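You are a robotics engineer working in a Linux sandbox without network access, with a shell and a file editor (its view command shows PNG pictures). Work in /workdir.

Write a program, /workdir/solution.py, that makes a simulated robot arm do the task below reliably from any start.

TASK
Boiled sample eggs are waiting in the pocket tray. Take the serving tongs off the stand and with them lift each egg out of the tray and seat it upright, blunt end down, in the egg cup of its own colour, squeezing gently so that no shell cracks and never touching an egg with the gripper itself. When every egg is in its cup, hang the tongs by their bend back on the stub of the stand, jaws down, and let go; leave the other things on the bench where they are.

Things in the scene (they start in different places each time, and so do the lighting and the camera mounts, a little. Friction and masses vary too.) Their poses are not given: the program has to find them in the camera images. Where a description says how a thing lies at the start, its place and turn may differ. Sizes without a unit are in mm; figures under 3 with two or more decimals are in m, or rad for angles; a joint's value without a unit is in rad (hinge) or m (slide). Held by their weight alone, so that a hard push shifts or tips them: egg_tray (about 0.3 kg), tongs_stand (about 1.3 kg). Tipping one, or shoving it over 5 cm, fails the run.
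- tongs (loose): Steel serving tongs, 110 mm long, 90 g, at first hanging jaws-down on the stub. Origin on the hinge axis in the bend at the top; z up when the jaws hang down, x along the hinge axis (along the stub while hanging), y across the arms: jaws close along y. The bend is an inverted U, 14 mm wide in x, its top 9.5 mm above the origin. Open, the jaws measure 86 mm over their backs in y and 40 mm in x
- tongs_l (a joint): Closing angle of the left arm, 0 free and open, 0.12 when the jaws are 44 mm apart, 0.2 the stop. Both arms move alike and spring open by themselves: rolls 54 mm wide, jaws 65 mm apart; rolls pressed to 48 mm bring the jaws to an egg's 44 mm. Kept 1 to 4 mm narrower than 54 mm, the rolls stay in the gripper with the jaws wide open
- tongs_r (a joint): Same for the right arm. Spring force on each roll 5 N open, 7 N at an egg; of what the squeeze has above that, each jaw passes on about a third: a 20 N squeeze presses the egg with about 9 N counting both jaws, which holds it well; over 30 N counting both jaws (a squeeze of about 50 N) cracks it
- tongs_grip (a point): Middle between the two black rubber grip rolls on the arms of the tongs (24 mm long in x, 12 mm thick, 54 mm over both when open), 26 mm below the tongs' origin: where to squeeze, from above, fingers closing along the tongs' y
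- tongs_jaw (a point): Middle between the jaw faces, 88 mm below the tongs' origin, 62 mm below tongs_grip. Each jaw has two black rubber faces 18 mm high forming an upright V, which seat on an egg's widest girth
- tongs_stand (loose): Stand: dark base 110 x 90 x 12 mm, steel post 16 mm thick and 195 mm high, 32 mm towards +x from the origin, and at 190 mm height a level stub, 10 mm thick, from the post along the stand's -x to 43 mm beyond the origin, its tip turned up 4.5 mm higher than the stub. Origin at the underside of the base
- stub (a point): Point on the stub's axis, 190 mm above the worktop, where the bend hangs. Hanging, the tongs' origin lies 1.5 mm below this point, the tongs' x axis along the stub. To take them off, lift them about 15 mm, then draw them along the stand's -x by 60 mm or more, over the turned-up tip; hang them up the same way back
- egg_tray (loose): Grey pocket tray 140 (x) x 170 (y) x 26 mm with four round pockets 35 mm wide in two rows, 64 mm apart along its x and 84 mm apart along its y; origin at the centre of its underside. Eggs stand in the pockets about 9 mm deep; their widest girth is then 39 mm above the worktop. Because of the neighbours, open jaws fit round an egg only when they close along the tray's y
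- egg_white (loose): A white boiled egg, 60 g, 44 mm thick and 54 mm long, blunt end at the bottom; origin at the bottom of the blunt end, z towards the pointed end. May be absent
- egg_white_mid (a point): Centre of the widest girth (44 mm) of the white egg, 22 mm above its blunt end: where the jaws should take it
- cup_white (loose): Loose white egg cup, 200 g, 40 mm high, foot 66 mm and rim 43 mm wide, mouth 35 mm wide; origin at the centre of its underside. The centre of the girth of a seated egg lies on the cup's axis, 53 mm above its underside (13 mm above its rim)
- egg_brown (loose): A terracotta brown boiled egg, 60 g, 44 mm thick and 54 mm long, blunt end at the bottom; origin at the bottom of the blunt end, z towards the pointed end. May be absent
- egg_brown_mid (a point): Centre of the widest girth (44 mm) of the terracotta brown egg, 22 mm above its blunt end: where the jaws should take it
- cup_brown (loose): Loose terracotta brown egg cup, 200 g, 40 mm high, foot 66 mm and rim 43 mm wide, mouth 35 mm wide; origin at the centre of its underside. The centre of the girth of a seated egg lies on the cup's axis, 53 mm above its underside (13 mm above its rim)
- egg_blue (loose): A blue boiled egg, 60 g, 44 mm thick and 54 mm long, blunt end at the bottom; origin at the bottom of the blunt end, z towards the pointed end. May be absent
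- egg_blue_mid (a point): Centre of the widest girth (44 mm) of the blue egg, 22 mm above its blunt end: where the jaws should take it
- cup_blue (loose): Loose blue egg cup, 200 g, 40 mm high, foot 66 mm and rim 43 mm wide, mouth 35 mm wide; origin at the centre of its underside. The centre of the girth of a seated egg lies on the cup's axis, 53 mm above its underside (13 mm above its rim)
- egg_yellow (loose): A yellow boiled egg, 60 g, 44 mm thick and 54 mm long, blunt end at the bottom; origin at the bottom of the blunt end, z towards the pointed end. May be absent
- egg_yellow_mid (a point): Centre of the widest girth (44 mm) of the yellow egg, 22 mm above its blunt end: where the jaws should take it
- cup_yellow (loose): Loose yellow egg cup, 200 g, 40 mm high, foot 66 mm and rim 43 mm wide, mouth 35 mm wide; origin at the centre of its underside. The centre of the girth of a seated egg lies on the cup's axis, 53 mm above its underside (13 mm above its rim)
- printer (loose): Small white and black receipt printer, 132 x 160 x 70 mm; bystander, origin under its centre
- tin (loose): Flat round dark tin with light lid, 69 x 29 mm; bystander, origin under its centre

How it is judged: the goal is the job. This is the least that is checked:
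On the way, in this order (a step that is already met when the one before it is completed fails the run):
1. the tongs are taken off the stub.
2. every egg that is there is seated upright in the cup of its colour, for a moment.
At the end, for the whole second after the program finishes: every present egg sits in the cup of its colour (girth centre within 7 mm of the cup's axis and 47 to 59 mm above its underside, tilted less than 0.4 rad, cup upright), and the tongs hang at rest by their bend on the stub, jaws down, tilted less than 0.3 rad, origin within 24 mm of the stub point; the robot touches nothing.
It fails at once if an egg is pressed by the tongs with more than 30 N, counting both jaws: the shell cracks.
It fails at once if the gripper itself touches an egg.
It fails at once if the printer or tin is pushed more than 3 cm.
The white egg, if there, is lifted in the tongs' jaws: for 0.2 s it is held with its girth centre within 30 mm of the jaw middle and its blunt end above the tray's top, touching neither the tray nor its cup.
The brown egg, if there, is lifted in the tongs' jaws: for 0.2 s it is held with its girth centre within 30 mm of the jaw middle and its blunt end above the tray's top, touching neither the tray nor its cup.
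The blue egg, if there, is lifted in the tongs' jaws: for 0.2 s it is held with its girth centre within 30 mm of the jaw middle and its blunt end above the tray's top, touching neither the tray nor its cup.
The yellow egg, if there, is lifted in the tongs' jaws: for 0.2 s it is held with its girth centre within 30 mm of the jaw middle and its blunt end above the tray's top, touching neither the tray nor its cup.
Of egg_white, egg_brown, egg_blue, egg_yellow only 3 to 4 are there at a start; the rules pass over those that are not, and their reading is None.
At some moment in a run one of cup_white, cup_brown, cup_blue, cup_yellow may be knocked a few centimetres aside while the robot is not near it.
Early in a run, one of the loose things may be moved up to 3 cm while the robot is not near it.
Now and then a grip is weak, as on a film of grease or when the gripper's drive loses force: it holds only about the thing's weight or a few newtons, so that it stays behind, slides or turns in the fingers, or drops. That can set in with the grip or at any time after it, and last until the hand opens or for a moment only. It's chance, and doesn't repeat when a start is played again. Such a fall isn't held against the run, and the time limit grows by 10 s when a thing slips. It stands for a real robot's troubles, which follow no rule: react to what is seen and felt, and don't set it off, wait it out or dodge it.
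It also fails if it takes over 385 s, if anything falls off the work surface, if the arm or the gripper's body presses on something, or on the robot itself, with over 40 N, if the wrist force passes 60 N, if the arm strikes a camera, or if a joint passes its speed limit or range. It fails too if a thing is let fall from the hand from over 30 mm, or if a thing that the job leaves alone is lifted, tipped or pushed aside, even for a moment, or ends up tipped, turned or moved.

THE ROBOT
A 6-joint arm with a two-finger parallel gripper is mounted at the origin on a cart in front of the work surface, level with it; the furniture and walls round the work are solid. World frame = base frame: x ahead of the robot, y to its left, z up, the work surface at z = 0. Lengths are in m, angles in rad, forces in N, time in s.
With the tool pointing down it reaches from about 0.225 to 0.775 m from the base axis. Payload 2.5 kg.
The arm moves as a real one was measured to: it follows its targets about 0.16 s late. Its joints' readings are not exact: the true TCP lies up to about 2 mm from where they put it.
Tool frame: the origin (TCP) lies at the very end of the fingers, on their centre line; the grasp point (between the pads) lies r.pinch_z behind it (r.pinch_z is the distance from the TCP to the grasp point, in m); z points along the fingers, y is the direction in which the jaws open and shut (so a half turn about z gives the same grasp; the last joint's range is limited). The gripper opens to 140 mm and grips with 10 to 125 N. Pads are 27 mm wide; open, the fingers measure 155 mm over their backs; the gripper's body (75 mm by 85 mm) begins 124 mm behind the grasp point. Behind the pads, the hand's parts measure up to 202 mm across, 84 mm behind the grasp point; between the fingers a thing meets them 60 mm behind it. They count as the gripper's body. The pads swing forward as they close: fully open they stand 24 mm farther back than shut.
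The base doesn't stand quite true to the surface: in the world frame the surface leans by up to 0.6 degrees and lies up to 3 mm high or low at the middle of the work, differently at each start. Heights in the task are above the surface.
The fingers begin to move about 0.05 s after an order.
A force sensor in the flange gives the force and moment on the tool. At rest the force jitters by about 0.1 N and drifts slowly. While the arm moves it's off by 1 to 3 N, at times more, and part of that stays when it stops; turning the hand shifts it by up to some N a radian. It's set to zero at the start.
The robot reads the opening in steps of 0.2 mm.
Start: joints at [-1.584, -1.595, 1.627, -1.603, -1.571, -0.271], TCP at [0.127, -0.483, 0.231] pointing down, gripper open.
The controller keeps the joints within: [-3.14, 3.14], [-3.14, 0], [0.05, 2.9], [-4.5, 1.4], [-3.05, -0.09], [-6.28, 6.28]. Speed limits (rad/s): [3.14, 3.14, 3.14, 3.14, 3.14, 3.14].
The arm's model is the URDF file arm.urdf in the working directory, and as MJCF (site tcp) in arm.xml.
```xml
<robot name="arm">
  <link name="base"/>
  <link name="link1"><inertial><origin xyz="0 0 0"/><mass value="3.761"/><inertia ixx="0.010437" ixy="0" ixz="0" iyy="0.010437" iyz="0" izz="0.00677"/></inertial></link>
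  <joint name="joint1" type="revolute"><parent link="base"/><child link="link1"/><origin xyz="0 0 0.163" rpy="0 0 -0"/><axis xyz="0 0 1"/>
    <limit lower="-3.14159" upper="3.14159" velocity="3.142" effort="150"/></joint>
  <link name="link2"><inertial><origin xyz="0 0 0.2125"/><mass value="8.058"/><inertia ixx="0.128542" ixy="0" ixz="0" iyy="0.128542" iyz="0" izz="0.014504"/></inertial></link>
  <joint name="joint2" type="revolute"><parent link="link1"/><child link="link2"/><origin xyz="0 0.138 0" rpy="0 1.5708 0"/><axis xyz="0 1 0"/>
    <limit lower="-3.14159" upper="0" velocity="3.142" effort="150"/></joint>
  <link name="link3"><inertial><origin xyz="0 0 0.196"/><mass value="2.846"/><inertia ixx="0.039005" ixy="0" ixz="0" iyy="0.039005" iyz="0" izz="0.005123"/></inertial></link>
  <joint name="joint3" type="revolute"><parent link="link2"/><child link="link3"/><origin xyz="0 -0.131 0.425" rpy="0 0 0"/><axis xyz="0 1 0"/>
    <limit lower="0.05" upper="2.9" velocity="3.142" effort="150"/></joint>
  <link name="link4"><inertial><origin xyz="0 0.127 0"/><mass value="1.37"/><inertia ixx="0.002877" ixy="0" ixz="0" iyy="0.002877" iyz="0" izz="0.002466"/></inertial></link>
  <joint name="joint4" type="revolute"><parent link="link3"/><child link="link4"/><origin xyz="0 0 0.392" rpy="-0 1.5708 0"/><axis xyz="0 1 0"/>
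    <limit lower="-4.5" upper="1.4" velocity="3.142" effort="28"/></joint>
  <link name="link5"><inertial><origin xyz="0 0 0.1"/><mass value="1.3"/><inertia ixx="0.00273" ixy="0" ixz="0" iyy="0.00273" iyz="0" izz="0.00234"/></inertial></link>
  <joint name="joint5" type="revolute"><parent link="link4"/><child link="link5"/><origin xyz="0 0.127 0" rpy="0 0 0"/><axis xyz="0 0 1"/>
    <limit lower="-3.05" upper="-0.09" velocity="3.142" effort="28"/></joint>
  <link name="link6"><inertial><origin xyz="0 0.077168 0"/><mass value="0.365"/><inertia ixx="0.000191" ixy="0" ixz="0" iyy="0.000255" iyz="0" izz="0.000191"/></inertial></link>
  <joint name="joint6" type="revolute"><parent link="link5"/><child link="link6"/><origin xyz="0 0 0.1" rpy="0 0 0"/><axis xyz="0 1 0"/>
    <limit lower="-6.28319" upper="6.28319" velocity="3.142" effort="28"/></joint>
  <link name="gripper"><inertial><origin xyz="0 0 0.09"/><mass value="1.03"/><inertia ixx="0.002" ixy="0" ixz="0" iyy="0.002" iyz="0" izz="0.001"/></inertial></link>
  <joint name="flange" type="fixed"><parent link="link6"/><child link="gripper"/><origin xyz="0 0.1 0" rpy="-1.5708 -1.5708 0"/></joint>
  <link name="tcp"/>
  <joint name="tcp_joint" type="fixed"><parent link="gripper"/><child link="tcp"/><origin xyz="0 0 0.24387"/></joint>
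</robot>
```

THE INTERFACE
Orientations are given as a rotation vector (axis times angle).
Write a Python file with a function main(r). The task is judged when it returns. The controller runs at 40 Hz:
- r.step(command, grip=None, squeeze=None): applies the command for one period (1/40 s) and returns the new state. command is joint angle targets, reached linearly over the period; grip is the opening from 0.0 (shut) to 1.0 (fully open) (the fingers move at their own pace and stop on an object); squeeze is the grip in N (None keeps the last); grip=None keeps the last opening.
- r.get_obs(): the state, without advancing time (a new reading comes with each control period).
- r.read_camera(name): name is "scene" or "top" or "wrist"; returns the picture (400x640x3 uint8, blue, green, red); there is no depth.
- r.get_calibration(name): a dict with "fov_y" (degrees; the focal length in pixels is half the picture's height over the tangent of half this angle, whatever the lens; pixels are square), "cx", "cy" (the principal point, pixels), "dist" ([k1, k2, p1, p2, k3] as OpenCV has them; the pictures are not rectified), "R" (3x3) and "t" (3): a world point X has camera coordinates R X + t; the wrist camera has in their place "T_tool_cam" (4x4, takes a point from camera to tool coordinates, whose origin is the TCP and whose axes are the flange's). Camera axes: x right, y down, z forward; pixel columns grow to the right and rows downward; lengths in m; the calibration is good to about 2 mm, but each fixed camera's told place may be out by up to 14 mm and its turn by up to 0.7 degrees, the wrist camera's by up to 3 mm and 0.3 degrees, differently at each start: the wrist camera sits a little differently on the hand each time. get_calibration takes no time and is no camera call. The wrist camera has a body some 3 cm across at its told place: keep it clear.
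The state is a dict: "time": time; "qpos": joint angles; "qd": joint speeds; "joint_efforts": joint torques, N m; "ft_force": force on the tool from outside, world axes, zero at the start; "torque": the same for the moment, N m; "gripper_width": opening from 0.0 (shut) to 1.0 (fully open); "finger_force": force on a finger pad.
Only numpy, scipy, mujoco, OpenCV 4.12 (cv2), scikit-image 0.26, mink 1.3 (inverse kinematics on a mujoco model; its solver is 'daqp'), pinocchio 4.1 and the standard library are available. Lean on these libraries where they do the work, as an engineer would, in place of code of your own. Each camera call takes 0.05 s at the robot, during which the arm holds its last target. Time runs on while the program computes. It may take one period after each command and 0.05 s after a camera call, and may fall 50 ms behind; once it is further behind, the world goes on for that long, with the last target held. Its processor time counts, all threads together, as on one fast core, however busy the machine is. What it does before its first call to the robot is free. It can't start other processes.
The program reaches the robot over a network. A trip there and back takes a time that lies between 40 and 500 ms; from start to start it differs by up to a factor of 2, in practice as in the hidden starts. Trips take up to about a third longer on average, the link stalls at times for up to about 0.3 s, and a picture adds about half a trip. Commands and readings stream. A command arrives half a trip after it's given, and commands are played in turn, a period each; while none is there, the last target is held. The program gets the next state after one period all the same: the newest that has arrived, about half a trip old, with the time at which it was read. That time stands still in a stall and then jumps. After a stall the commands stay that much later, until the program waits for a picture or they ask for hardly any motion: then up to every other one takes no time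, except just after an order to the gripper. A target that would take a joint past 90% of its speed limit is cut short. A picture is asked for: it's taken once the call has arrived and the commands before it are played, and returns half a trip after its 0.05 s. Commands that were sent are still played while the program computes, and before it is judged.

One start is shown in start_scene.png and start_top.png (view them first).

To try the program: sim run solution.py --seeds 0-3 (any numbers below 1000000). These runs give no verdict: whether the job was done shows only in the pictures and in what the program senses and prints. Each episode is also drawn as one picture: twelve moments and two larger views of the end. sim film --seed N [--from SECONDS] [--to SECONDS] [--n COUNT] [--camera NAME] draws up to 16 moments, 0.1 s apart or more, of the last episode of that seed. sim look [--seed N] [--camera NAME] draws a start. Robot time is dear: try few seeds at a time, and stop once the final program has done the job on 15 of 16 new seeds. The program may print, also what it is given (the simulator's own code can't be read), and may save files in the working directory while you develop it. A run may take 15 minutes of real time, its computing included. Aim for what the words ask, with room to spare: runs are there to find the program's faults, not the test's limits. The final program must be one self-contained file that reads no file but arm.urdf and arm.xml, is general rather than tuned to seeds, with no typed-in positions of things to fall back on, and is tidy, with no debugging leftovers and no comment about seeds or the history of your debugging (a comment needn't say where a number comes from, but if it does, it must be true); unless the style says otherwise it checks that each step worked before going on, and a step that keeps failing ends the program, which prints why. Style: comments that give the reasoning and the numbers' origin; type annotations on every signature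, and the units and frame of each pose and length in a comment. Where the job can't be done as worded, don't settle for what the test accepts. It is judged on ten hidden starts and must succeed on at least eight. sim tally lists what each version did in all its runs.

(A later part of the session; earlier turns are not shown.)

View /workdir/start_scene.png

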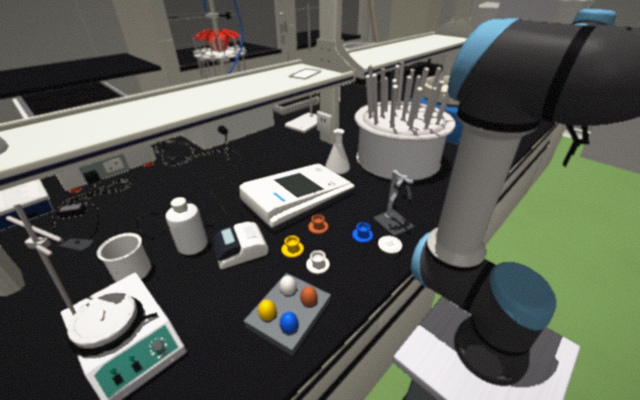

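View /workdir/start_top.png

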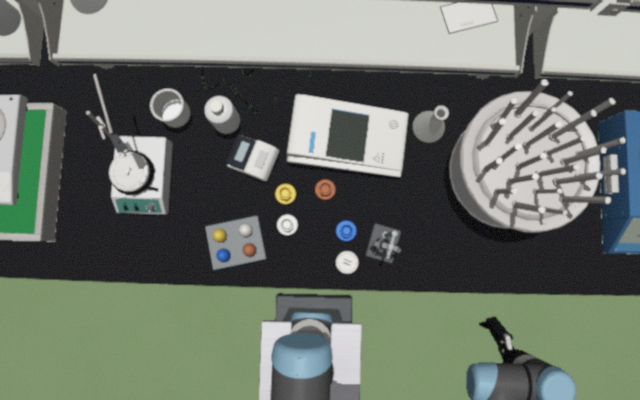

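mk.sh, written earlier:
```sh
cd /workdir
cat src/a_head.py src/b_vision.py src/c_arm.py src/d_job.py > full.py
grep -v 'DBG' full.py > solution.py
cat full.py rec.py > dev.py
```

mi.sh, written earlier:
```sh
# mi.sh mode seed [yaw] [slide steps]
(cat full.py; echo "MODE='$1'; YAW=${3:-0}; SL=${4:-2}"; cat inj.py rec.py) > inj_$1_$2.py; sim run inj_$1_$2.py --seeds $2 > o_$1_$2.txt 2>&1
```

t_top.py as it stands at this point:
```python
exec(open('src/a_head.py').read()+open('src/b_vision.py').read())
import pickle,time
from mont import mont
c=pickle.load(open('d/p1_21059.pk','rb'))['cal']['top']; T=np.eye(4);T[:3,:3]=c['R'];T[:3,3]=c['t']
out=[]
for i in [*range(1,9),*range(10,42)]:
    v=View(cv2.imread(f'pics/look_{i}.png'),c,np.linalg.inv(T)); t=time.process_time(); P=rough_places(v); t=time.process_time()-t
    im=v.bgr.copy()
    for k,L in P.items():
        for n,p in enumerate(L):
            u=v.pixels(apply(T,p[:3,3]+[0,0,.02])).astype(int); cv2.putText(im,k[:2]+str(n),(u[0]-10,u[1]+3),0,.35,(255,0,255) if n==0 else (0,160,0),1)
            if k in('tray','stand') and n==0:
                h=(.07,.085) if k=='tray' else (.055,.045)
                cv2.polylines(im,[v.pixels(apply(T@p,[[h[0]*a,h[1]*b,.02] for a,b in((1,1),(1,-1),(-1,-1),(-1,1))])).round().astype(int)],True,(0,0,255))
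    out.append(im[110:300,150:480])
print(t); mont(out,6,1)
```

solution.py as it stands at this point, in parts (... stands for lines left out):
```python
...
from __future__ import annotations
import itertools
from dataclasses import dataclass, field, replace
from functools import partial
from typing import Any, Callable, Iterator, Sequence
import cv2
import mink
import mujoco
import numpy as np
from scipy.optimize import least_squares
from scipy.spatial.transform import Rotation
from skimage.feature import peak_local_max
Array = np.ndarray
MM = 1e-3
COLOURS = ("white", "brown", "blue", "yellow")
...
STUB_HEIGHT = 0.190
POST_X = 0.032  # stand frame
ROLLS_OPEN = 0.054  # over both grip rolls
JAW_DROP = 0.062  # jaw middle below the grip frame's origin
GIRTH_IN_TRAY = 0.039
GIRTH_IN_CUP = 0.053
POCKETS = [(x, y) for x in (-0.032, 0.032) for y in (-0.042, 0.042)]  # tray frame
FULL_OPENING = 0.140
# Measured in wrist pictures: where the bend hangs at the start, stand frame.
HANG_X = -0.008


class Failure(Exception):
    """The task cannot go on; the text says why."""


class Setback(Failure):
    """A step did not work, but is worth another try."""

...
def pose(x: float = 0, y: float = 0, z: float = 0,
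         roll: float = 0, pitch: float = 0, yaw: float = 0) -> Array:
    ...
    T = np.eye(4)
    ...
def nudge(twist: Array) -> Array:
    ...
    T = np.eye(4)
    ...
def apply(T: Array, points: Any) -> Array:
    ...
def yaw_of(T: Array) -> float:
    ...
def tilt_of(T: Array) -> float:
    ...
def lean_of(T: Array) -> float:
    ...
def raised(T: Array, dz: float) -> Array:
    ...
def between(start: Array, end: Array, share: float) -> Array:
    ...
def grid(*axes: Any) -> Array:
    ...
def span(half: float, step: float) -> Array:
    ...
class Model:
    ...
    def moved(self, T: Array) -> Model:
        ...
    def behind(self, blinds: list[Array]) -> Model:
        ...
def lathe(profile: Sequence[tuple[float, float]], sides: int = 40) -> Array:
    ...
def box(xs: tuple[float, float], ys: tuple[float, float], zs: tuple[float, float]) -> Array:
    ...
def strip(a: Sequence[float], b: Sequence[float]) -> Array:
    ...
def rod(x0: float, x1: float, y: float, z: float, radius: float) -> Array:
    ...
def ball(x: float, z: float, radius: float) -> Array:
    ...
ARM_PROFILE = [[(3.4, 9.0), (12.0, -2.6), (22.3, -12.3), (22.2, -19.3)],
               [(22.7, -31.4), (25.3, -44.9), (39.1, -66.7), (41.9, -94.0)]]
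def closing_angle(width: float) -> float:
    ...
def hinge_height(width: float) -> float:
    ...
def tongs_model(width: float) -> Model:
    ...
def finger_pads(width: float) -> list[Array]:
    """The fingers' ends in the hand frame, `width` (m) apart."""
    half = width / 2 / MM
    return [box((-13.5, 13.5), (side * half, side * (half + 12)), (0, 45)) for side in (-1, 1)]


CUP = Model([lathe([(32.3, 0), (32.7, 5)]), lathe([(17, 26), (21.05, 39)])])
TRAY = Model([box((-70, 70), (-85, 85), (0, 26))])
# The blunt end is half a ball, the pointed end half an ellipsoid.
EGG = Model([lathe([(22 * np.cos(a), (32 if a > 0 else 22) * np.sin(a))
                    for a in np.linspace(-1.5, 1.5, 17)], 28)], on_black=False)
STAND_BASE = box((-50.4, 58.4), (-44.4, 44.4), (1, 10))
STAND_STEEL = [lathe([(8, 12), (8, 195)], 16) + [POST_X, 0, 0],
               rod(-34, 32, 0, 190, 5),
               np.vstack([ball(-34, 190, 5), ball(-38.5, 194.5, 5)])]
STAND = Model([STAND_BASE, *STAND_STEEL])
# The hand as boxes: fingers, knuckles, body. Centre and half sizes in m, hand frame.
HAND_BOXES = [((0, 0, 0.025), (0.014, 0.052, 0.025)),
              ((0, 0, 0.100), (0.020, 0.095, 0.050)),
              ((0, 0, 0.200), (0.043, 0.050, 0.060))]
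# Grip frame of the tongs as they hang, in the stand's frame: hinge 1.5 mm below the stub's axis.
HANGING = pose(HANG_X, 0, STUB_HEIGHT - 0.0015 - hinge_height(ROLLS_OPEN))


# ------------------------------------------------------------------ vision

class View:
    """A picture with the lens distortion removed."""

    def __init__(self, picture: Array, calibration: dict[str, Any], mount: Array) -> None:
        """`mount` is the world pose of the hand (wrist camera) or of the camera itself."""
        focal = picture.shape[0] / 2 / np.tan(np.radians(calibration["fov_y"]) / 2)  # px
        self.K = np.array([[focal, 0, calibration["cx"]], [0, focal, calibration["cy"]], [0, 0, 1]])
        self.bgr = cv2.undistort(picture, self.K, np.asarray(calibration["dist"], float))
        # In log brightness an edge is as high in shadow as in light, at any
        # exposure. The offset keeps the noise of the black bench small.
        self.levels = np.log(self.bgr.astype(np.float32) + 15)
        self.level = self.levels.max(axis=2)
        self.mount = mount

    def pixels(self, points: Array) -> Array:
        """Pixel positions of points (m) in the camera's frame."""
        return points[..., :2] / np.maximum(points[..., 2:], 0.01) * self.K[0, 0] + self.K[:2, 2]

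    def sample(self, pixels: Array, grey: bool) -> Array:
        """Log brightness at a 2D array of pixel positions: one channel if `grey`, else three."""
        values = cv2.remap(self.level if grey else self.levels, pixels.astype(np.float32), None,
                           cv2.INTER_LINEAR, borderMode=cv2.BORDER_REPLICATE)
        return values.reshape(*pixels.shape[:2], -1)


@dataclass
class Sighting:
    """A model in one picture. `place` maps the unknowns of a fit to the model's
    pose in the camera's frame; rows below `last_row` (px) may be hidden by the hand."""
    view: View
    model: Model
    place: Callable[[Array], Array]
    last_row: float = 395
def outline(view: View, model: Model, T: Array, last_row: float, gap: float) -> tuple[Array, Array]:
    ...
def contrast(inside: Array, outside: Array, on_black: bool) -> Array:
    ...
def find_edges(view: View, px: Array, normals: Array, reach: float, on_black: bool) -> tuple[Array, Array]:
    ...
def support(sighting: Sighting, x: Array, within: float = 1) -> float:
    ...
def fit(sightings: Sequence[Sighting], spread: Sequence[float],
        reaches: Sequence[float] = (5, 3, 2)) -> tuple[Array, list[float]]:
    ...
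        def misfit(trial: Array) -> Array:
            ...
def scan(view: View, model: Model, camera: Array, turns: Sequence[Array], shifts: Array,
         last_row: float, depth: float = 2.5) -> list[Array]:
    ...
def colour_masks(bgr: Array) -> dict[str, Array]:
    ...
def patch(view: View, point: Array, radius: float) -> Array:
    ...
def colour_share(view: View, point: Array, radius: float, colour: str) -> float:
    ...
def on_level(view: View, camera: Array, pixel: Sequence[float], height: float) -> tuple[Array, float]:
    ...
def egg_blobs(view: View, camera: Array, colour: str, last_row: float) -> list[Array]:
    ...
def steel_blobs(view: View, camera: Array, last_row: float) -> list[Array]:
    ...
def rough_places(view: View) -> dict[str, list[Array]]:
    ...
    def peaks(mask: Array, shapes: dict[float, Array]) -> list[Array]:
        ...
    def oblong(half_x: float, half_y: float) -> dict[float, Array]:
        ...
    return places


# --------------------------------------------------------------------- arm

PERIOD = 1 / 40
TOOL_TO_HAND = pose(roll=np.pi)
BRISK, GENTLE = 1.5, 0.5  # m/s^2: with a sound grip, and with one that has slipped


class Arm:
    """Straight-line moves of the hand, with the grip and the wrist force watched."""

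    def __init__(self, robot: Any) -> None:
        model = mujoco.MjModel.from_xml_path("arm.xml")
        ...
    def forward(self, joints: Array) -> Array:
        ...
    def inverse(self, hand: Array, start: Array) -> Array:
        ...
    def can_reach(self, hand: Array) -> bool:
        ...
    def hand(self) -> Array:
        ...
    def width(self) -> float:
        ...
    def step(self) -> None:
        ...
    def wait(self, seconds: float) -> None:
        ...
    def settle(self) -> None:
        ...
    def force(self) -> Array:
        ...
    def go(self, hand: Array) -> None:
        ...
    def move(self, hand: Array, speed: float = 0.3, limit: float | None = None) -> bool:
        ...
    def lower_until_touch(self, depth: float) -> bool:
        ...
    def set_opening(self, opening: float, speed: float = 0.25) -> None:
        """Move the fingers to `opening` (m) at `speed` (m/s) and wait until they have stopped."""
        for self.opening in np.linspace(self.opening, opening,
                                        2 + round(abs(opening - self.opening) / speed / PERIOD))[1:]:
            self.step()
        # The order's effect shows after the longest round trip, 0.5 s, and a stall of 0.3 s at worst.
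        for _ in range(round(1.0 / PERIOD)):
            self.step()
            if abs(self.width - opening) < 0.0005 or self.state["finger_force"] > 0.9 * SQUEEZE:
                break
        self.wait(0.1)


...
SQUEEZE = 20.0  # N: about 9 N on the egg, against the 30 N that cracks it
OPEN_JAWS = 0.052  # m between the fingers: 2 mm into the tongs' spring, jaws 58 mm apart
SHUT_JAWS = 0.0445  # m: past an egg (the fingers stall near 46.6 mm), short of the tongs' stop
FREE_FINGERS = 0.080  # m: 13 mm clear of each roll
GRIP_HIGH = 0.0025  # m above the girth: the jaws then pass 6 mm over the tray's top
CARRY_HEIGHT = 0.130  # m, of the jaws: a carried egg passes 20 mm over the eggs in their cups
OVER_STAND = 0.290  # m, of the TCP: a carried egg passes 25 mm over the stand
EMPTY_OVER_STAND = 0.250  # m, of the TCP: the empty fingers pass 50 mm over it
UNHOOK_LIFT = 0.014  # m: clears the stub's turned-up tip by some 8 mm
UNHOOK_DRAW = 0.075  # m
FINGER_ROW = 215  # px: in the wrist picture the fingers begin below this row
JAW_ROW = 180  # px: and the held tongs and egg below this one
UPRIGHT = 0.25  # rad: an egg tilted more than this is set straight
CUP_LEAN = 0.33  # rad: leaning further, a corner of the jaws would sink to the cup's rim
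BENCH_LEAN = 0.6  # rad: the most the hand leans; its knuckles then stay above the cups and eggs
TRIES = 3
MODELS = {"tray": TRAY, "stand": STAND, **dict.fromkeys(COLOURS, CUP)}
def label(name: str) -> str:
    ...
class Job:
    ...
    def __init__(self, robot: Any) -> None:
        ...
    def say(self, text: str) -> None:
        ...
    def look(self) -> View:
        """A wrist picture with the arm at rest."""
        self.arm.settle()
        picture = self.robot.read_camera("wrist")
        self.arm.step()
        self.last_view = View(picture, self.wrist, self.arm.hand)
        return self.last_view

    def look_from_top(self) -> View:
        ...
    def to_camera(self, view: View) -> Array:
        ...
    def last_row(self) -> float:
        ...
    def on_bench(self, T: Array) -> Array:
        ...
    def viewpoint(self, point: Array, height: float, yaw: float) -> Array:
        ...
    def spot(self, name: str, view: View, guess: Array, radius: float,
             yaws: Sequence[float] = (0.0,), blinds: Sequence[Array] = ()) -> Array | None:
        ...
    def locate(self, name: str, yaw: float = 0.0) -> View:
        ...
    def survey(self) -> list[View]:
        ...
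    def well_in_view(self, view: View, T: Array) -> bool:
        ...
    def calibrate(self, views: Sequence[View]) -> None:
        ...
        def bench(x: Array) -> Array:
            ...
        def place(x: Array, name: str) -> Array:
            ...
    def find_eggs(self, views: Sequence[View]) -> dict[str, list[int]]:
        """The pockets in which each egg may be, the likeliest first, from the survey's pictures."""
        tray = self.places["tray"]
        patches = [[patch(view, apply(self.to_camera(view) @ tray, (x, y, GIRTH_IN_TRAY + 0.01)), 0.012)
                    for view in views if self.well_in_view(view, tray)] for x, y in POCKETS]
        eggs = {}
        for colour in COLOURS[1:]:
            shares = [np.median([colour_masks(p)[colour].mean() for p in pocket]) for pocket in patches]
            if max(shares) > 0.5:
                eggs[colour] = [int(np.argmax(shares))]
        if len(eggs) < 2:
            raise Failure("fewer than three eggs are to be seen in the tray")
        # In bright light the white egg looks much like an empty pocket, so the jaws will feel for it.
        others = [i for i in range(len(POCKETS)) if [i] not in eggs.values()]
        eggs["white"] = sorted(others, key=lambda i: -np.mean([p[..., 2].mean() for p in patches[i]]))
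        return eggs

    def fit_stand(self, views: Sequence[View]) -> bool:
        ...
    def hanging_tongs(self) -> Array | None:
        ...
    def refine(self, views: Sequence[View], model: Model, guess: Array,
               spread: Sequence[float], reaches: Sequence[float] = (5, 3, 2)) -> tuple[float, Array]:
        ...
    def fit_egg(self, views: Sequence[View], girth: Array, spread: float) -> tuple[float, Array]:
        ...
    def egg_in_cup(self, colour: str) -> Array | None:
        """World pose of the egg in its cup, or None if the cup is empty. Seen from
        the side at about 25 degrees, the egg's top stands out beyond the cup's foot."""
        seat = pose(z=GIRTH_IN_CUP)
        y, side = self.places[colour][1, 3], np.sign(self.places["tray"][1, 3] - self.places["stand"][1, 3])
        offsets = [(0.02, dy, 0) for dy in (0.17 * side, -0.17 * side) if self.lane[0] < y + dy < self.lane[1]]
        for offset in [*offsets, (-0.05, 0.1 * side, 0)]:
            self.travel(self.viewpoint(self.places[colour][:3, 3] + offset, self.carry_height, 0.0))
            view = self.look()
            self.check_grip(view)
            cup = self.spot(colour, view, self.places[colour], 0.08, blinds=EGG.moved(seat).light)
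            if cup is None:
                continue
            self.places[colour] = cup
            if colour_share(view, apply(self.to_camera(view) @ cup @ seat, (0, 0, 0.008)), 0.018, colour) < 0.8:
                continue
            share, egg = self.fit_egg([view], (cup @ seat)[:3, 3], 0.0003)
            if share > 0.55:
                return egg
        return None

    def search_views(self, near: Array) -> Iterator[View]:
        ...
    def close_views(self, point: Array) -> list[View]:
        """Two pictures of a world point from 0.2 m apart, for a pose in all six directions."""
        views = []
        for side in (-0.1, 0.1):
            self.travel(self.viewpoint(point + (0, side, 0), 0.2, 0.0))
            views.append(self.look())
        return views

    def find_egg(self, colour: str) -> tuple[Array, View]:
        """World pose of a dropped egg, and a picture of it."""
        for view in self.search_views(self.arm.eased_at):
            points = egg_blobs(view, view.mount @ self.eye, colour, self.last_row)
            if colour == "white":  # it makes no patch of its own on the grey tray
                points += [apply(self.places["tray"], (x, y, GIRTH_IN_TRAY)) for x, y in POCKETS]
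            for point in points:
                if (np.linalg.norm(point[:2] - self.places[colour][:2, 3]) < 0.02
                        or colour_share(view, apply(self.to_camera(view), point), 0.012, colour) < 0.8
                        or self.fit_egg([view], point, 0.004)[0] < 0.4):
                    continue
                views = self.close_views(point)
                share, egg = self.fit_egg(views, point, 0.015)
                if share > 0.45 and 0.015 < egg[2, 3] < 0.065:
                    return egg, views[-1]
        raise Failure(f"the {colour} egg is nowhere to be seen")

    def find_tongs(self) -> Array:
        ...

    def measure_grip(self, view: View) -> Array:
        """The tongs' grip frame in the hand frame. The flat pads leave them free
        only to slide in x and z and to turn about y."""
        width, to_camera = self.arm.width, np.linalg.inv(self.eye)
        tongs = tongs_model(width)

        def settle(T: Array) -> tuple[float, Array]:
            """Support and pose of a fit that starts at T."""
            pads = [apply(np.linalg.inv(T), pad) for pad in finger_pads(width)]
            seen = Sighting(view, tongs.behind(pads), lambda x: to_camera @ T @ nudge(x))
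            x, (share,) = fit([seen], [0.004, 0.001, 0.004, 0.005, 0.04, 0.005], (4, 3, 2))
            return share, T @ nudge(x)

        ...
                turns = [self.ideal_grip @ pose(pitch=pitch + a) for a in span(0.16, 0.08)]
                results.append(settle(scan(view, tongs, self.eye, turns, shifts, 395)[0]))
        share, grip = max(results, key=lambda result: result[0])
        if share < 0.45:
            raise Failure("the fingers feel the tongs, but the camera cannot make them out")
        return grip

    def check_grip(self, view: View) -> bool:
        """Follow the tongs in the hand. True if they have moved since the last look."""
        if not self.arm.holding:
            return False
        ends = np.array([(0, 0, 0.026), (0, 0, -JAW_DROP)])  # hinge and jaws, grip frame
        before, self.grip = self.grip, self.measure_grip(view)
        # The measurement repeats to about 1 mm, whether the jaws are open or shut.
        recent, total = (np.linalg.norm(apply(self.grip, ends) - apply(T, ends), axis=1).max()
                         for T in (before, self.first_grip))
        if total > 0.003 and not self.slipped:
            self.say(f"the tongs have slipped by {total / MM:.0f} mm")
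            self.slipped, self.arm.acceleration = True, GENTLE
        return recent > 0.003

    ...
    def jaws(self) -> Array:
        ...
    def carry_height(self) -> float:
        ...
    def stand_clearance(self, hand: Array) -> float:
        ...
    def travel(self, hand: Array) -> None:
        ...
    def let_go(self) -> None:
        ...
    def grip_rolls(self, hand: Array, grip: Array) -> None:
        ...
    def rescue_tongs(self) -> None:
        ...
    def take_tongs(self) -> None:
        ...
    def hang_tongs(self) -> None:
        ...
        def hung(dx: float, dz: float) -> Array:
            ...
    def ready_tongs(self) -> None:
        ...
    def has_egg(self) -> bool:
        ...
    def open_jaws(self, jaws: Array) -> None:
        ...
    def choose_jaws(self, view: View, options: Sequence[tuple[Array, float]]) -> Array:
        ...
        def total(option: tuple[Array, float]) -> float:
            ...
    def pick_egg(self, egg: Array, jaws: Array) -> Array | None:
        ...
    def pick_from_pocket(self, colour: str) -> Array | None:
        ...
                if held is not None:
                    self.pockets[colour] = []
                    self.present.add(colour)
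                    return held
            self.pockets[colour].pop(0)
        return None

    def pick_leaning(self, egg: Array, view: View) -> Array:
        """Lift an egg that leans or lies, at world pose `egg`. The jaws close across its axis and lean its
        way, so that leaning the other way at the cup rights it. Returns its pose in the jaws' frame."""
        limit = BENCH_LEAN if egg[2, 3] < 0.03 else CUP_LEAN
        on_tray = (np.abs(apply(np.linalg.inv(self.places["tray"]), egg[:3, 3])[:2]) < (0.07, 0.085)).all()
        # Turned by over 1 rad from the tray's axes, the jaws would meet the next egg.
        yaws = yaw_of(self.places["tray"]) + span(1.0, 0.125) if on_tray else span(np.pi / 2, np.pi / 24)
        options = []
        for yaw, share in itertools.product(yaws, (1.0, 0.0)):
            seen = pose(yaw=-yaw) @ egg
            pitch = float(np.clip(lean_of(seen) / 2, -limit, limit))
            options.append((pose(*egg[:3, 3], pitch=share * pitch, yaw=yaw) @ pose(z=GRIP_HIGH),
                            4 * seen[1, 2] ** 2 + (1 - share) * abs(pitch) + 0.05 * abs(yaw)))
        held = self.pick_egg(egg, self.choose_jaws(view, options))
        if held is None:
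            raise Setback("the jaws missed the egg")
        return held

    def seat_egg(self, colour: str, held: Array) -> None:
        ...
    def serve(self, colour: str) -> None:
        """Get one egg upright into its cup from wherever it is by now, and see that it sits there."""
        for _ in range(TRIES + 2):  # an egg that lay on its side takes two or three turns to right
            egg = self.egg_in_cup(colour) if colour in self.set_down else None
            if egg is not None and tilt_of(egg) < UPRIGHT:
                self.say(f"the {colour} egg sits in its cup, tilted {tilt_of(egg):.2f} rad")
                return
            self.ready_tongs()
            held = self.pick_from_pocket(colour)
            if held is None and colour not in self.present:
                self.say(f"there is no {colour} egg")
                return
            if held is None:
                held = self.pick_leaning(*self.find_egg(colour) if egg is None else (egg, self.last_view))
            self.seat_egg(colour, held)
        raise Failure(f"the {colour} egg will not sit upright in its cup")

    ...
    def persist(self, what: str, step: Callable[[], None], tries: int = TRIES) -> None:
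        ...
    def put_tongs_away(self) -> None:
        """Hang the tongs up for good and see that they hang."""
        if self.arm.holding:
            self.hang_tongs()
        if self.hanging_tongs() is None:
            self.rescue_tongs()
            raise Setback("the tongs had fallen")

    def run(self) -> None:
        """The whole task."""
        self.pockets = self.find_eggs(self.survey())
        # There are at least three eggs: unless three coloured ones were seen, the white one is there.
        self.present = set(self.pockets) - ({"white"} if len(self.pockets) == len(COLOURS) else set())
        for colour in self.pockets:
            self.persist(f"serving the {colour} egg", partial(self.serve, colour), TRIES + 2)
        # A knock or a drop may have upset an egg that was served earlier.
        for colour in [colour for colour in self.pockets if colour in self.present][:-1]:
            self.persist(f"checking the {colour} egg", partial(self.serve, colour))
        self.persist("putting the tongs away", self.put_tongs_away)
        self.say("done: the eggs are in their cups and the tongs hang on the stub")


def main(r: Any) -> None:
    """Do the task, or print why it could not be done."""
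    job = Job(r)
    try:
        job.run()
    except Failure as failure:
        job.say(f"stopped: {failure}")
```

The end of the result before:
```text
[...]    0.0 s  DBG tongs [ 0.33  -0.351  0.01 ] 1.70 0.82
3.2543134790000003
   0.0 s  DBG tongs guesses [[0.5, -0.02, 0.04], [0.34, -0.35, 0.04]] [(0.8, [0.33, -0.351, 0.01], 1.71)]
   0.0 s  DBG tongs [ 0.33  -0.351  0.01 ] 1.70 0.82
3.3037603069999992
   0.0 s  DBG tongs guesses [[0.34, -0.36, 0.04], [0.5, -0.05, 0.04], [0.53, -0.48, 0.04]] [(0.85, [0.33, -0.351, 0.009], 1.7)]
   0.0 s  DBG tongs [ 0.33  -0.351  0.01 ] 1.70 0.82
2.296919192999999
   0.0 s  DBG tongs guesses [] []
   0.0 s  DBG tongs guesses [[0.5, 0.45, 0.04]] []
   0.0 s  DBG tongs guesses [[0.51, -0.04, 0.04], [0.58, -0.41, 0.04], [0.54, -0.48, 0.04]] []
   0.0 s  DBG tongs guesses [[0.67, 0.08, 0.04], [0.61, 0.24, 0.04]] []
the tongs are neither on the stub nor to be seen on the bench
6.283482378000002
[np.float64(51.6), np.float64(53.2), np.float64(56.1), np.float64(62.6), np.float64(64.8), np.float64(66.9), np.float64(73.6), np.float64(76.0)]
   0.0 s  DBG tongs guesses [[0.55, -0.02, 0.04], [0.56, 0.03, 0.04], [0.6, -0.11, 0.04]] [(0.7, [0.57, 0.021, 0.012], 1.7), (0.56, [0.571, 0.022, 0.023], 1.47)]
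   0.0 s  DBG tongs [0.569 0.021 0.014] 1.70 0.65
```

```bash
cd /workdir; python - <<'E'
def cut(s,a,b,new):
    i=s.index(a); j=s.index(b,i); return s[:i]+new+s[j:]
def rep(s,a,b):
    assert a in s,a
    return s.replace(a,b)
s=open('src/d_job.py').read()
s=rep(s,'''        self.last_view = View(picture, self.wrist, self.arm.hand)
        return self.last_view''','''        return View(picture, self.wrist, self.arm.hand)''')
s=rep(s,'''-> tuple[Array, View]:
        """World pose of a dropped egg, and a picture of it."""''','''-> Array:
        """World pose of a dropped egg."""''')
s=rep(s,'''                views = self.close_views(point)
                share, egg = self.fit_egg(views, point, 0.015)''','''                share, egg = self.fit_egg(self.close_views(point), point, 0.015)''')
s=rep(s,"return egg, views[-1]","return egg")
s=rep(s,"def pick_leaning(self, egg: Array, view: View)","def pick_leaning(self, egg: Array)")
s=rep(s,"        held = self.pick_egg(egg, self.choose_jaws(view, options))","        self.travel(self.viewpoint(egg[:3, 3], self.carry_height, 0.0))\n        held = self.pick_egg(egg, self.choose_jaws(self.look(), options))")
s=rep(s,"self.pick_leaning(*self.find_egg(colour) if egg is None else (egg, self.last_view))","self.pick_leaning(self.find_egg(colour) if egg is None else egg)")
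s=cut(s,"        def settle(T","    def check_grip",'''        def fit_from(T: Array) -> tuple[float, Array]:
            """Support and pose (hand frame) of a fit that starts at T."""
            pads = [apply(np.linalg.inv(T), pad) for pad in finger_pads(width)]
            seen = Sighting(view, tongs.behind(pads), lambda x: to_camera @ T @ nudge(x))
            x, (share,) = fit([seen], [0.004, 0.001, 0.004, 0.005, 0.04, 0.005], (4, 3, 2))
            return share, T @ nudge(x)

        share, grip = fit_from(self.grip)
        if share < 0.7:  # they may have moved far: search the whole pad, and ask for a clearly better fit
            shifts = grid(span(0.014, 0.002), [self.grip[1, 3]], np.arange(-0.018, 0.016, 0.003))
            bands = [[self.ideal_grip @ pose(pitch=pitch + a) for a in span(0.16, 0.08)] for pitch in span(1.2, 0.4)]
            other = max((fit_from(scan(view, tongs, self.eye, turns, shifts, LAST_ROW)[0]) for turns in bands),
                        key=lambda result: result[0])
            if other[0] > share + 0.08:
                share, grip = other
        self.say(f"DBG grip w={width / MM:.1f} {(grip[:3, 3] * 1000).round(1)} pitch {lean_of(grip):.3f} {share:.2f} n=1")
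        if share < 0.45:
            self.say("the tongs do not show clearly; going by their last pose")
            return self.grip
        return grip

''')
s=rep(s,'''        job.say(f"stopped: {failure}")
''','''        job.say(f"stopped: {failure}")
        job.tidy_up()
''')
s=rep(s,'''    def run(self)''','''    def tidy_up(self) -> None:
        """After a failure, do not leave empty tongs in the hand."""
        if self.arm.holding and not self.has_egg:
            try:
                self.hang_tongs()
            except Failure as failure:
                self.say(f"the tongs could not be hung up either: {failure}")

    def run(self)''')
# constants shared by the layers go to the top
i=s.index("SQUEEZE = "); j=s.index("MODELS = ")
consts=s[i:j]; s=s[:i]+s[j:]
open('src/d_job.py','w').write(s)
h=open('src/a_head.py').read()
consts=consts.replace("FINGER_ROW = 215  # px: in the wrist picture the fingers begin below this row","LAST_ROW = 395  # px: 5 short of a picture's lower edge\nFINGER_ROW = 215  # px: in the wrist picture the fingers begin below this row")
h=rep(h,"HANG_X = -0.008\n","HANG_X = -0.008\n\n# Choices.\n"+consts+"BRISK, GENTLE = 1.0, 0.5  # m/s^2: the most a move asks for with a sound grip, and with one that has slipped\n")
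open('src/a_head.py','w').write(h)
c=open('src/c_arm.py').read()
c=rep(c,"BRISK, GENTLE = 1.5, 0.5  # m/s^2: with a sound grip, and with one that has slipped\n","")
c=rep(c,'''        # The order's effect shows after the longest round trip, 0.5 s, and a stall of 0.3 s at worst.
        for _ in range(round(1.0 / PERIOD)):''','''        # The effect may take a slow round trip (0.7 s) and a stall or two (0.3 s each) to show.
        for _ in range(round(1.5 / PERIOD)):''')
open('src/c_arm.py','w').write(c)
v=open('src/b_vision.py').read()
v=rep(v,"last_row: float = 395","last_row: float = LAST_ROW")
open('src/b_vision.py','w').write(v)
E
sh mk.sh; cat -n solution.py | sed -n '1,215p'
```

```bash
cd /workdir; cat >> inj.py <<'E'
if MODE in('tilt','lay'):
    _se=Job.seat_egg
    def se(self,c,held):
        if _st.get('once'): return _se(self,c,held)
        _st['once']=True
        P=grid(np.arange(.42,.54,.01),np.arange(-.15,.2,.01)); O=np.array([T[:2,3] for T in self.places.values()]+[[.36,.03]])
        p=P[(np.linalg.norm(P[:,None]-O,axis=2)-[.05 if k in('tray','stand') else 0 for k in [*self.places,0]]).min(1).argmax()]; print('INJECT lay',p)
        J=pose(*p,.03,pitch=-.95,yaw=YAW); self.travel(pose(*p,.18)); self.arm.move(raised(J,.1)@np.linalg.inv(self.jaws)); self.arm.move(J@np.linalg.inv(self.jaws),.1); self.open_jaws(J); self.arm.wait(1)
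        raise Setback('injected')
    Job.seat_egg=se; _st['done']=True
E
sh mi.sh lay 18 0.3 & sh mi.sh both 19 & sh mi.sh slide 20 0 1 & sh mi.sh tongs 21 & wait; for f in o_lay_18 o_both_19 o_slide_20 o_tongs_21; do grep -v "DBG grip.*0\.[789]. n=1\|DBG foot 1\|calib\|DBG closed 46\|DBG stand\|DBG hanging\|DBG egg" $f.txt; done
```

```text
     1	"""Move boiled eggs from the pocket tray into their cups with the serving tongs.
     2	
     3	Method: the top camera says roughly where things are. The wrist camera then
     4	measures each thing, just before it is used, by fitting the outline of a small
     5	3D model to the edges in the picture. The same fit follows the tongs in the hand.
     6	
     7	Units: m, rad, N and s, unless a comment says mm or px. A pose is a 4x4 matrix.
     8	Frames, all with z up in normal use:
     9	  world  the robot's base frame.
    10	  hand   the tool frame turned half round its x: origin at the TCP, the fingers
    11	         close along y, the wrist camera is on the +x side.
    12	  grip   the tongs' axes, with the origin between the grip rolls.
    13	  stand, tray, cup: as in the task. egg: origin at the centre of its girth.
    14	"""
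    15	from __future__ import annotations
    16	
    17	import itertools
    18	from dataclasses import dataclass, field, replace
    19	from functools import partial
    20	from typing import Any, Callable, Iterator, Sequence
    21	
    22	import cv2
    23	import mink
    24	import mujoco
    25	import numpy as np
    26	from scipy.optimize import least_squares
    27	from scipy.spatial.transform import Rotation
    28	from skimage.feature import peak_local_max
    29	
    30	Array = np.ndarray
    31	MM = 1e-3
    32	COLOURS = ("white", "brown", "blue", "yellow")
    33	
    34	# Sizes from the task. Heights are above the worktop.
    35	STUB_HEIGHT = 0.190
    36	POST_X = 0.032  # stand frame
    37	ROLLS_OPEN = 0.054  # over both grip rolls
    38	JAW_DROP = 0.062  # jaw middle below the grip frame's origin
    39	GIRTH_IN_TRAY = 0.039
    40	GIRTH_IN_CUP = 0.053
    41	POCKETS = [(x, y) for x in (-0.032, 0.032) for y in (-0.042, 0.042)]  # tray frame
    42	FULL_OPENING = 0.140
    43	# Measured in wrist pictures: where the bend hangs at the start, stand frame.
    44	HANG_X = -0.008
    45	
    46	# Choices.
    47	SQUEEZE = 20.0  # N: about 9 N on the egg, against the 30 N that cracks it
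    48	OPEN_JAWS = 0.052  # m between the fingers: 2 mm into the tongs' spring, jaws 58 mm apart
    49	SHUT_JAWS = 0.0445  # m: past an egg (the fingers stall near 46.6 mm), short of the tongs' stop
    50	FREE_FINGERS = 0.080  # m: 13 mm clear of each roll
    51	GRIP_HIGH = 0.0025  # m above the girth: the jaws then pass 6 mm over the tray's top
    52	CARRY_HEIGHT = 0.130  # m, of the jaws: a carried egg passes 20 mm over the eggs in their cups
    53	OVER_STAND = 0.290  # m, of the TCP: a carried egg passes 25 mm over the stand
    54	EMPTY_OVER_STAND = 0.250  # m, of the TCP: the empty fingers pass 50 mm over it
    55	UNHOOK_LIFT = 0.014  # m: clears the stub's turned-up tip by some 8 mm
    56	UNHOOK_DRAW = 0.075  # m
    57	LAST_ROW = 395  # px: 5 short of a picture's lower edge
    58	FINGER_ROW = 215  # px: in the wrist picture the fingers begin below this row
    59	JAW_ROW = 180  # px: and the held tongs and egg below this one
    60	UPRIGHT = 0.25  # rad: an egg tilted more than this is set straight
    61	CUP_LEAN = 0.33  # rad: leaning further, a corner of the jaws would sink to the cup's rim
    62	BENCH_LEAN = 0.6  # rad: the most the hand leans; its knuckles then stay above the cups and eggs
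    63	TRIES = 3
    64	BRISK, GENTLE = 1.0, 0.5  # m/s^2: the most a move asks for with a sound grip, and with one that has slipped
    65	
    66	
    67	class Failure(Exception):
    68	    """The task cannot go on; the text says why."""
    69	
    70	
    71	class Setback(Failure):
    72	    """A step did not work, but is worth another try."""
    73	
    74	
    75	# ---------------------------------------------------------------- geometry
    76	
    77	def pose(x: float = 0, y: float = 0, z: float = 0,
    78	         roll: float = 0, pitch: float = 0, yaw: float = 0) -> Array:
    79	    """Pose from a position (m) and turns (rad) about the fixed x, y and z axes."""
    80	    T = np.eye(4)
    81	    T[:3, :3] = Rotation.from_euler("xyz", (roll, pitch, yaw)).as_matrix()
    82	    T[:3, 3] = x, y, z
    83	    return T
    84	
    85	
    86	def nudge(twist: Array) -> Array:
    87	    """Pose from six numbers: a shift (m) and a rotation vector (rad)."""
    88	    T = np.eye(4)
    89	    T[:3, :3] = cv2.Rodrigues(np.array(twist[3:], float))[0]
    90	    T[:3, 3] = twist[:3]
    91	    return T
    92	
    93	
    94	def apply(T: Array, points: Any) -> Array:
    95	    """Points (m) given in frame T, in T's parent frame."""
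    96	    return np.asarray(points, float) @ T[:3, :3].T + T[:3, 3]
    97	
    98	
    99	def yaw_of(T: Array) -> float:
   100	    """Heading (rad) of a pose, read from its y axis so that pitch does not matter."""
   101	    return float(np.arctan2(-T[0, 1], T[1, 1]))
   102	
   103	
   104	def tilt_of(T: Array) -> float:
   105	    """Angle (rad) between a pose's z axis and its parent's."""
   106	    return float(np.arccos(np.clip(T[2, 2], -1, 1)))
   107	
   108	
   109	def lean_of(T: Array) -> float:
   110	    """Angle (rad) by which a pose's z axis leans towards its parent's +x."""
   111	    return float(np.arctan2(T[0, 2], T[2, 2]))
   112	
   113	
   114	def raised(T: Array, dz: float) -> Array:
   115	    """The world pose T moved up by dz (m)."""
   116	    return pose(z=dz) @ T
   117	
   118	
   119	def between(start: Array, end: Array, share: float) -> Array:
   120	    """The pose part of the way from start to end. Blending the angles, rather than
   121	    taking the shortest turn, keeps the last joint from winding up."""
   122	    a, b = (np.r_[T[:3, 3], Rotation.from_matrix(T[:3, :3]).as_euler("xyz")] for T in (start, end))
   123	    return pose(*(a + share * (b - a)))
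   124	
   125	
   126	def grid(*axes: Any) -> Array:
   127	    """Every combination of the given coordinates, one per row."""
   128	    return np.array(list(itertools.product(*axes)), float)
   129	
   130	
   131	def span(half: float, step: float) -> Array:
   132	    """Values from -half to +half, zero among them."""
   133	    n = round(half / step)
   134	    return np.arange(-n, n + 1) * step
   135	
   136	
   137	# ------------------------------------------------------------------ models
   138	# Shapes are written in mm in the thing's own frame and stored in m. Main sizes
   139	# are the task's; roundings and the tongs' profile were measured in wrist pictures.
   140	
   141	@dataclass
   142	class Model:
   143	    """A thing as convex point clouds. The outline of the `light` and `dark` parts is
   144	    matched to the picture; `blinds` only hide what lies behind them. A thing
   145	    `on_black` is known to be lighter than its background."""
   146	    light: list[Array]
   147	    dark: list[Array] = field(default_factory=list)
   148	    blinds: list[Array] = field(default_factory=list)
   149	    on_black: bool = True
   150	
   151	    def moved(self, T: Array) -> Model:
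   152	        """The same model with its frame put at pose T."""
   153	        return Model(*([apply(T, p) for p in parts] for parts in (self.light, self.dark, self.blinds)),
   154	                     self.on_black)
   155	
   156	    def behind(self, blinds: list[Array]) -> Model:
   157	        """The same model with more parts (m, in its frame) that may hide it."""
   158	        return replace(self, blinds=self.blinds + blinds)
   159	
   160	
   161	def lathe(profile: Sequence[tuple[float, float]], sides: int = 40) -> Array:
   162	    """Solid of revolution about z from (radius, height) pairs in mm."""
   163	    a = np.linspace(0, 2 * np.pi, sides, endpoint=False)
   164	    return MM * np.vstack([np.c_[r * np.cos(a), r * np.sin(a), np.full(sides, z)]
   165	                           for r, z in profile])
   166	
   167	
   168	def box(xs: tuple[float, float], ys: tuple[float, float], zs: tuple[float, float]) -> Array:
   169	    """Box from its extents in mm."""
   170	    return MM * grid(xs, ys, zs)
   171	
   172	
   173	def strip(a: Sequence[float], b: Sequence[float]) -> Array:
   174	    """A piece of the tongs' steel from a to b (y, z in mm). It shows 13.4 mm wide and 2.2 mm thick."""
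   175	    along = np.subtract(b, a) / np.linalg.norm(np.subtract(b, a))
   176	    across = 1.1 * np.array([-along[1], along[0]])
   177	    return MM * np.array([[x, *(np.array(end) + side * across)]
   178	                          for x in (-6.7, 6.7) for end in (a, b) for side in (-1, 1)])
   179	
   180	
   181	def rod(x0: float, x1: float, y: float, z: float, radius: float) -> Array:
   182	    """Cylinder along x, in mm."""
   183	    return lathe([(radius, x0), (radius, x1)], 16)[:, [2, 0, 1]] + MM * np.array([0, y, z])
   184	
   185	
   186	def ball(x: float, z: float, radius: float) -> Array:
   187	    """Sphere on the plane y = 0, in mm."""
   188	    a = np.linspace(-1.4, 1.4, 7)
   189	    return lathe(list(zip(radius * np.cos(a), radius * np.sin(a))), 16) + MM * np.array([x, 0, z])
   190	
   191	
   192	# Centre line of an arm above and below its roll: (y, z) in mm from the hinge.
   193	ARM_PROFILE = [[(3.4, 9.0), (12.0, -2.6), (22.3, -12.3), (22.2, -19.3)],
   194	               [(22.7, -31.4), (25.3, -44.9), (39.1, -66.7), (41.9, -94.0)]]
   195	
   196	
   197	def closing_angle(width: float) -> float:
   198	    """Angle (rad) of each arm with the fingers `width` (m) apart. The rubber takes up
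   199	    the first 0.5 mm, the next 6 mm give 0.12, and about there an egg stops the arms."""
   200	    return float(np.clip((ROLLS_OPEN - 0.0005 - width) * 0.12 / 0.006, 0, 0.125))
   201	
   202	
   203	def hinge_height(width: float) -> float:
   204	    """Height (m) of the hinge in the grip frame. The rolls' centres are 26 mm
   205	    below it and 21 mm to the side, and swing down as the arms close."""
   206	    angle = closing_angle(width)
   207	    return float(0.026 * np.cos(angle) + 0.021 * np.sin(angle))
   208	
   209	
   210	def tongs_model(width: float) -> Model:
   211	    """The tongs in the grip frame with the rolls `width` (m) wide."""
   212	    steel = [strip(a, b) for line in ARM_PROFILE for a, b in zip(line, line[1:])]
   213	    # The two faces of a jaw's V stand upright when the arm is closed by 0.12 rad.
   214	    faces = [apply(pose(roll=0.12) @ pose(side * 0.012, 0.0211, -0.088, yaw=-side * np.pi / 6),
   215	                   box((-7.6, 7.6), (-1.9, 1.9), (-9, 9))) for side in (-1, 1)]
```

```text
seed 18: ran (44.34 s, 2.08 s of it while the program computed)
  peaks (forces smoothed over 0.04 s; joint_speed as a share of its limit): {'wrist_N': 1.85, 'joint_speed': 0.53}
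  printed:
     1.   0.99 1.   0.51 0.04 1.   0.99 0.99 1.   0.98]
      42.7 s  stopped: cannot find the stand
    saved 21059_22609
seed 18 drawn, picture: /workdir/pics/film_26_18.png
1 run
seed 19: ran (168.73 s, 11.08 s of it while the program computed)
  peaks (forces smoothed over 0.04 s; joint_speed as a share of its limit): {'wrist_N': 5.58, 'joint_speed': 0.69}
  printed:
     0.98 1.  ]
      40.5 s  tongs taken
    INJECT both 56.6 [0.424 0.193 0.176]
      57.4 s  serving the brown egg: the tongs left the fingers
      69.1 s  DBG tongs guesses [[0.34, 0.4, 0.04]] []
      73.6 s  DBG tongs guesses [[0.34, 0.4, 0.04]] []
      79.0 s  DBG tongs guesses [[0.58, 0.12, 0.04], [0.67, 0.26, 0.04], [0.68, -0.06, 0.04]] [(0.56, [0.667, -0.117, 0.071], 0.23)]
      87.2 s  DBG tongs [ 0.665 -0.117  0.073] 0.19 0.19
      90.4 s  DBG tongs guesses [[0.42, 0.14, 0.04]] [(0.8, [0.426, 0.162, 0.072], 0.02)]
      95.4 s  DBG tongs [0.426 0.165 0.067] 0.00 0.81
     102.5 s  DBG grip w=52.4 [-0.1  0.4 17.5] pitch 0.000 0.69 n=1
     105.6 s  dropped tongs picked up
     117.7 s  DBG hang touch 0.2
     120.0 s  tongs let go on the stub
     135.5 s  tongs taken
     153.1 s  stopped: the brown egg is nowhere to be seen
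     164.6 s  DBG hang touch 0.3
     167.1 s  tongs let go on the stub
    saved 21059_22778
seed 19 drawn, picture: /workdir/pics/film_25_19.png
1 run
seed 20: ran (220.57 s, 5.2 s of it while the program computed)
  peaks (forces smoothed over 0.04 s; joint_speed as a share of its limit): {'wrist_N': 5.47, 'joint_speed': 0.65}
  printed:
     1.   1.   0.99 1.   0.93 0.99 1.   1.   1.   0.99 1.   1.  ]
      40.7 s  tongs taken
      64.3 s  DBG seat yaw -0.00 touch 0.8
    INJECT slide 67.4 [ 0.514 -0.077  0.176]
      69.3 s  DBG grip w=52.2 [ 0.7 -0.  17.1] pitch -0.008 0.65 n=1
      69.3 s  the brown egg sits in its cup, tilted 0.03 rad
      89.9 s  DBG seat yaw -0.00 touch 0.2
      94.9 s  DBG grip w=52.0 [ 0.5  0.  16.7] pitch -0.004 0.61 n=1
     115.9 s  DBG seat yaw -0.00 touch 1.6
     121.0 s  DBG grip w=52.0 [ 0.5  0.  16.7] pitch -0.005 0.60 n=1
     125.8 s  DBG grip w=52.0 [ 0.6 -0.1 16.9] pitch -0.006 0.69 n=1
     135.6 s  DBG foot 0.00
     140.5 s  DBG seat yaw -0.00 touch -1.2
     145.6 s  DBG grip w=52.0 [ 0.5  0.  16.7] pitch -0.006 0.59 n=1
     145.6 s  the blue egg sits in its cup, tilted 0.08 rad
     165.0 s  DBG seat yaw -0.00 touch 0.1
     169.8 s  the yellow egg sits in its cup, tilted 0.06 rad
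     175.3 s  DBG grip w=52.0 [ 0.5  0.  16.5] pitch -0.004 0.59 n=1
     180.2 s  DBG grip w=46.5 [-0.   0.2 15.7] pitch -0.011 0.69 n=1
     189.5 s  DBG seat yaw -0.00 touch 0.6
     194.6 s  the white egg sits in its cup, tilted 0.05 rad
     196.7 s  DBG grip w=52.0 [ 0.8 -0.  17.2] pitch -0.007 0.67 n=1
     196.7 s  the brown egg sits in its cup, tilted 0.03 rad
     198.9 s  DBG grip w=52.0 [ 0.5  0.  16.6] pitch -0.005 0.59 n=1
     198.9 s  the blue egg sits in its cup, tilted 0.05 rad
     201.0 s  the yellow egg sits in its cup, tilted 0.05 rad
     212.6 s  DBG hang touch 0.6
     215.1 s  tongs let go on the stub
     219.0 s  done: the eggs are in their cups and the tongs hang on the stub
    saved 21059_22862
seed 20 drawn, picture: /workdir/pics/film_24_20.png
1 run
seed 21: stopped at 98.07 s: the force at the wrist passed 60 N (98.07 s, 4.16 s of it while the program computed)
  peaks (forces smoothed over 0.04 s; joint_speed as a share of its limit): {'wrist_N': 62.77, 'joint_speed': 0.7}
  printed:
     0.99 1.   0.99 1.   1.   0.99 1.   1.  ]
      42.2 s  tongs taken
      66.2 s  DBG seat yaw -0.00 touch 2.6
    INJECT tongs 68.9 [0.47  0.045 0.161]
      69.6 s  serving the brown egg: the tongs left the fingers
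      74.2 s  the brown egg sits in its cup, tilted 0.03 rad
      82.5 s  DBG tongs guesses [[0.37, 0.04, 0.04]] [(0.55, [0.354, 0.041, 0.025], 1.47), (0.5, [0.367, 0.029, 0.071], 0.02)]
      89.7 s  DBG tongs [0.356 0.041 0.016] 1.69 0.68
seed 21 drawn, picture: /workdir/pics/film_23_21.png
1 run
```

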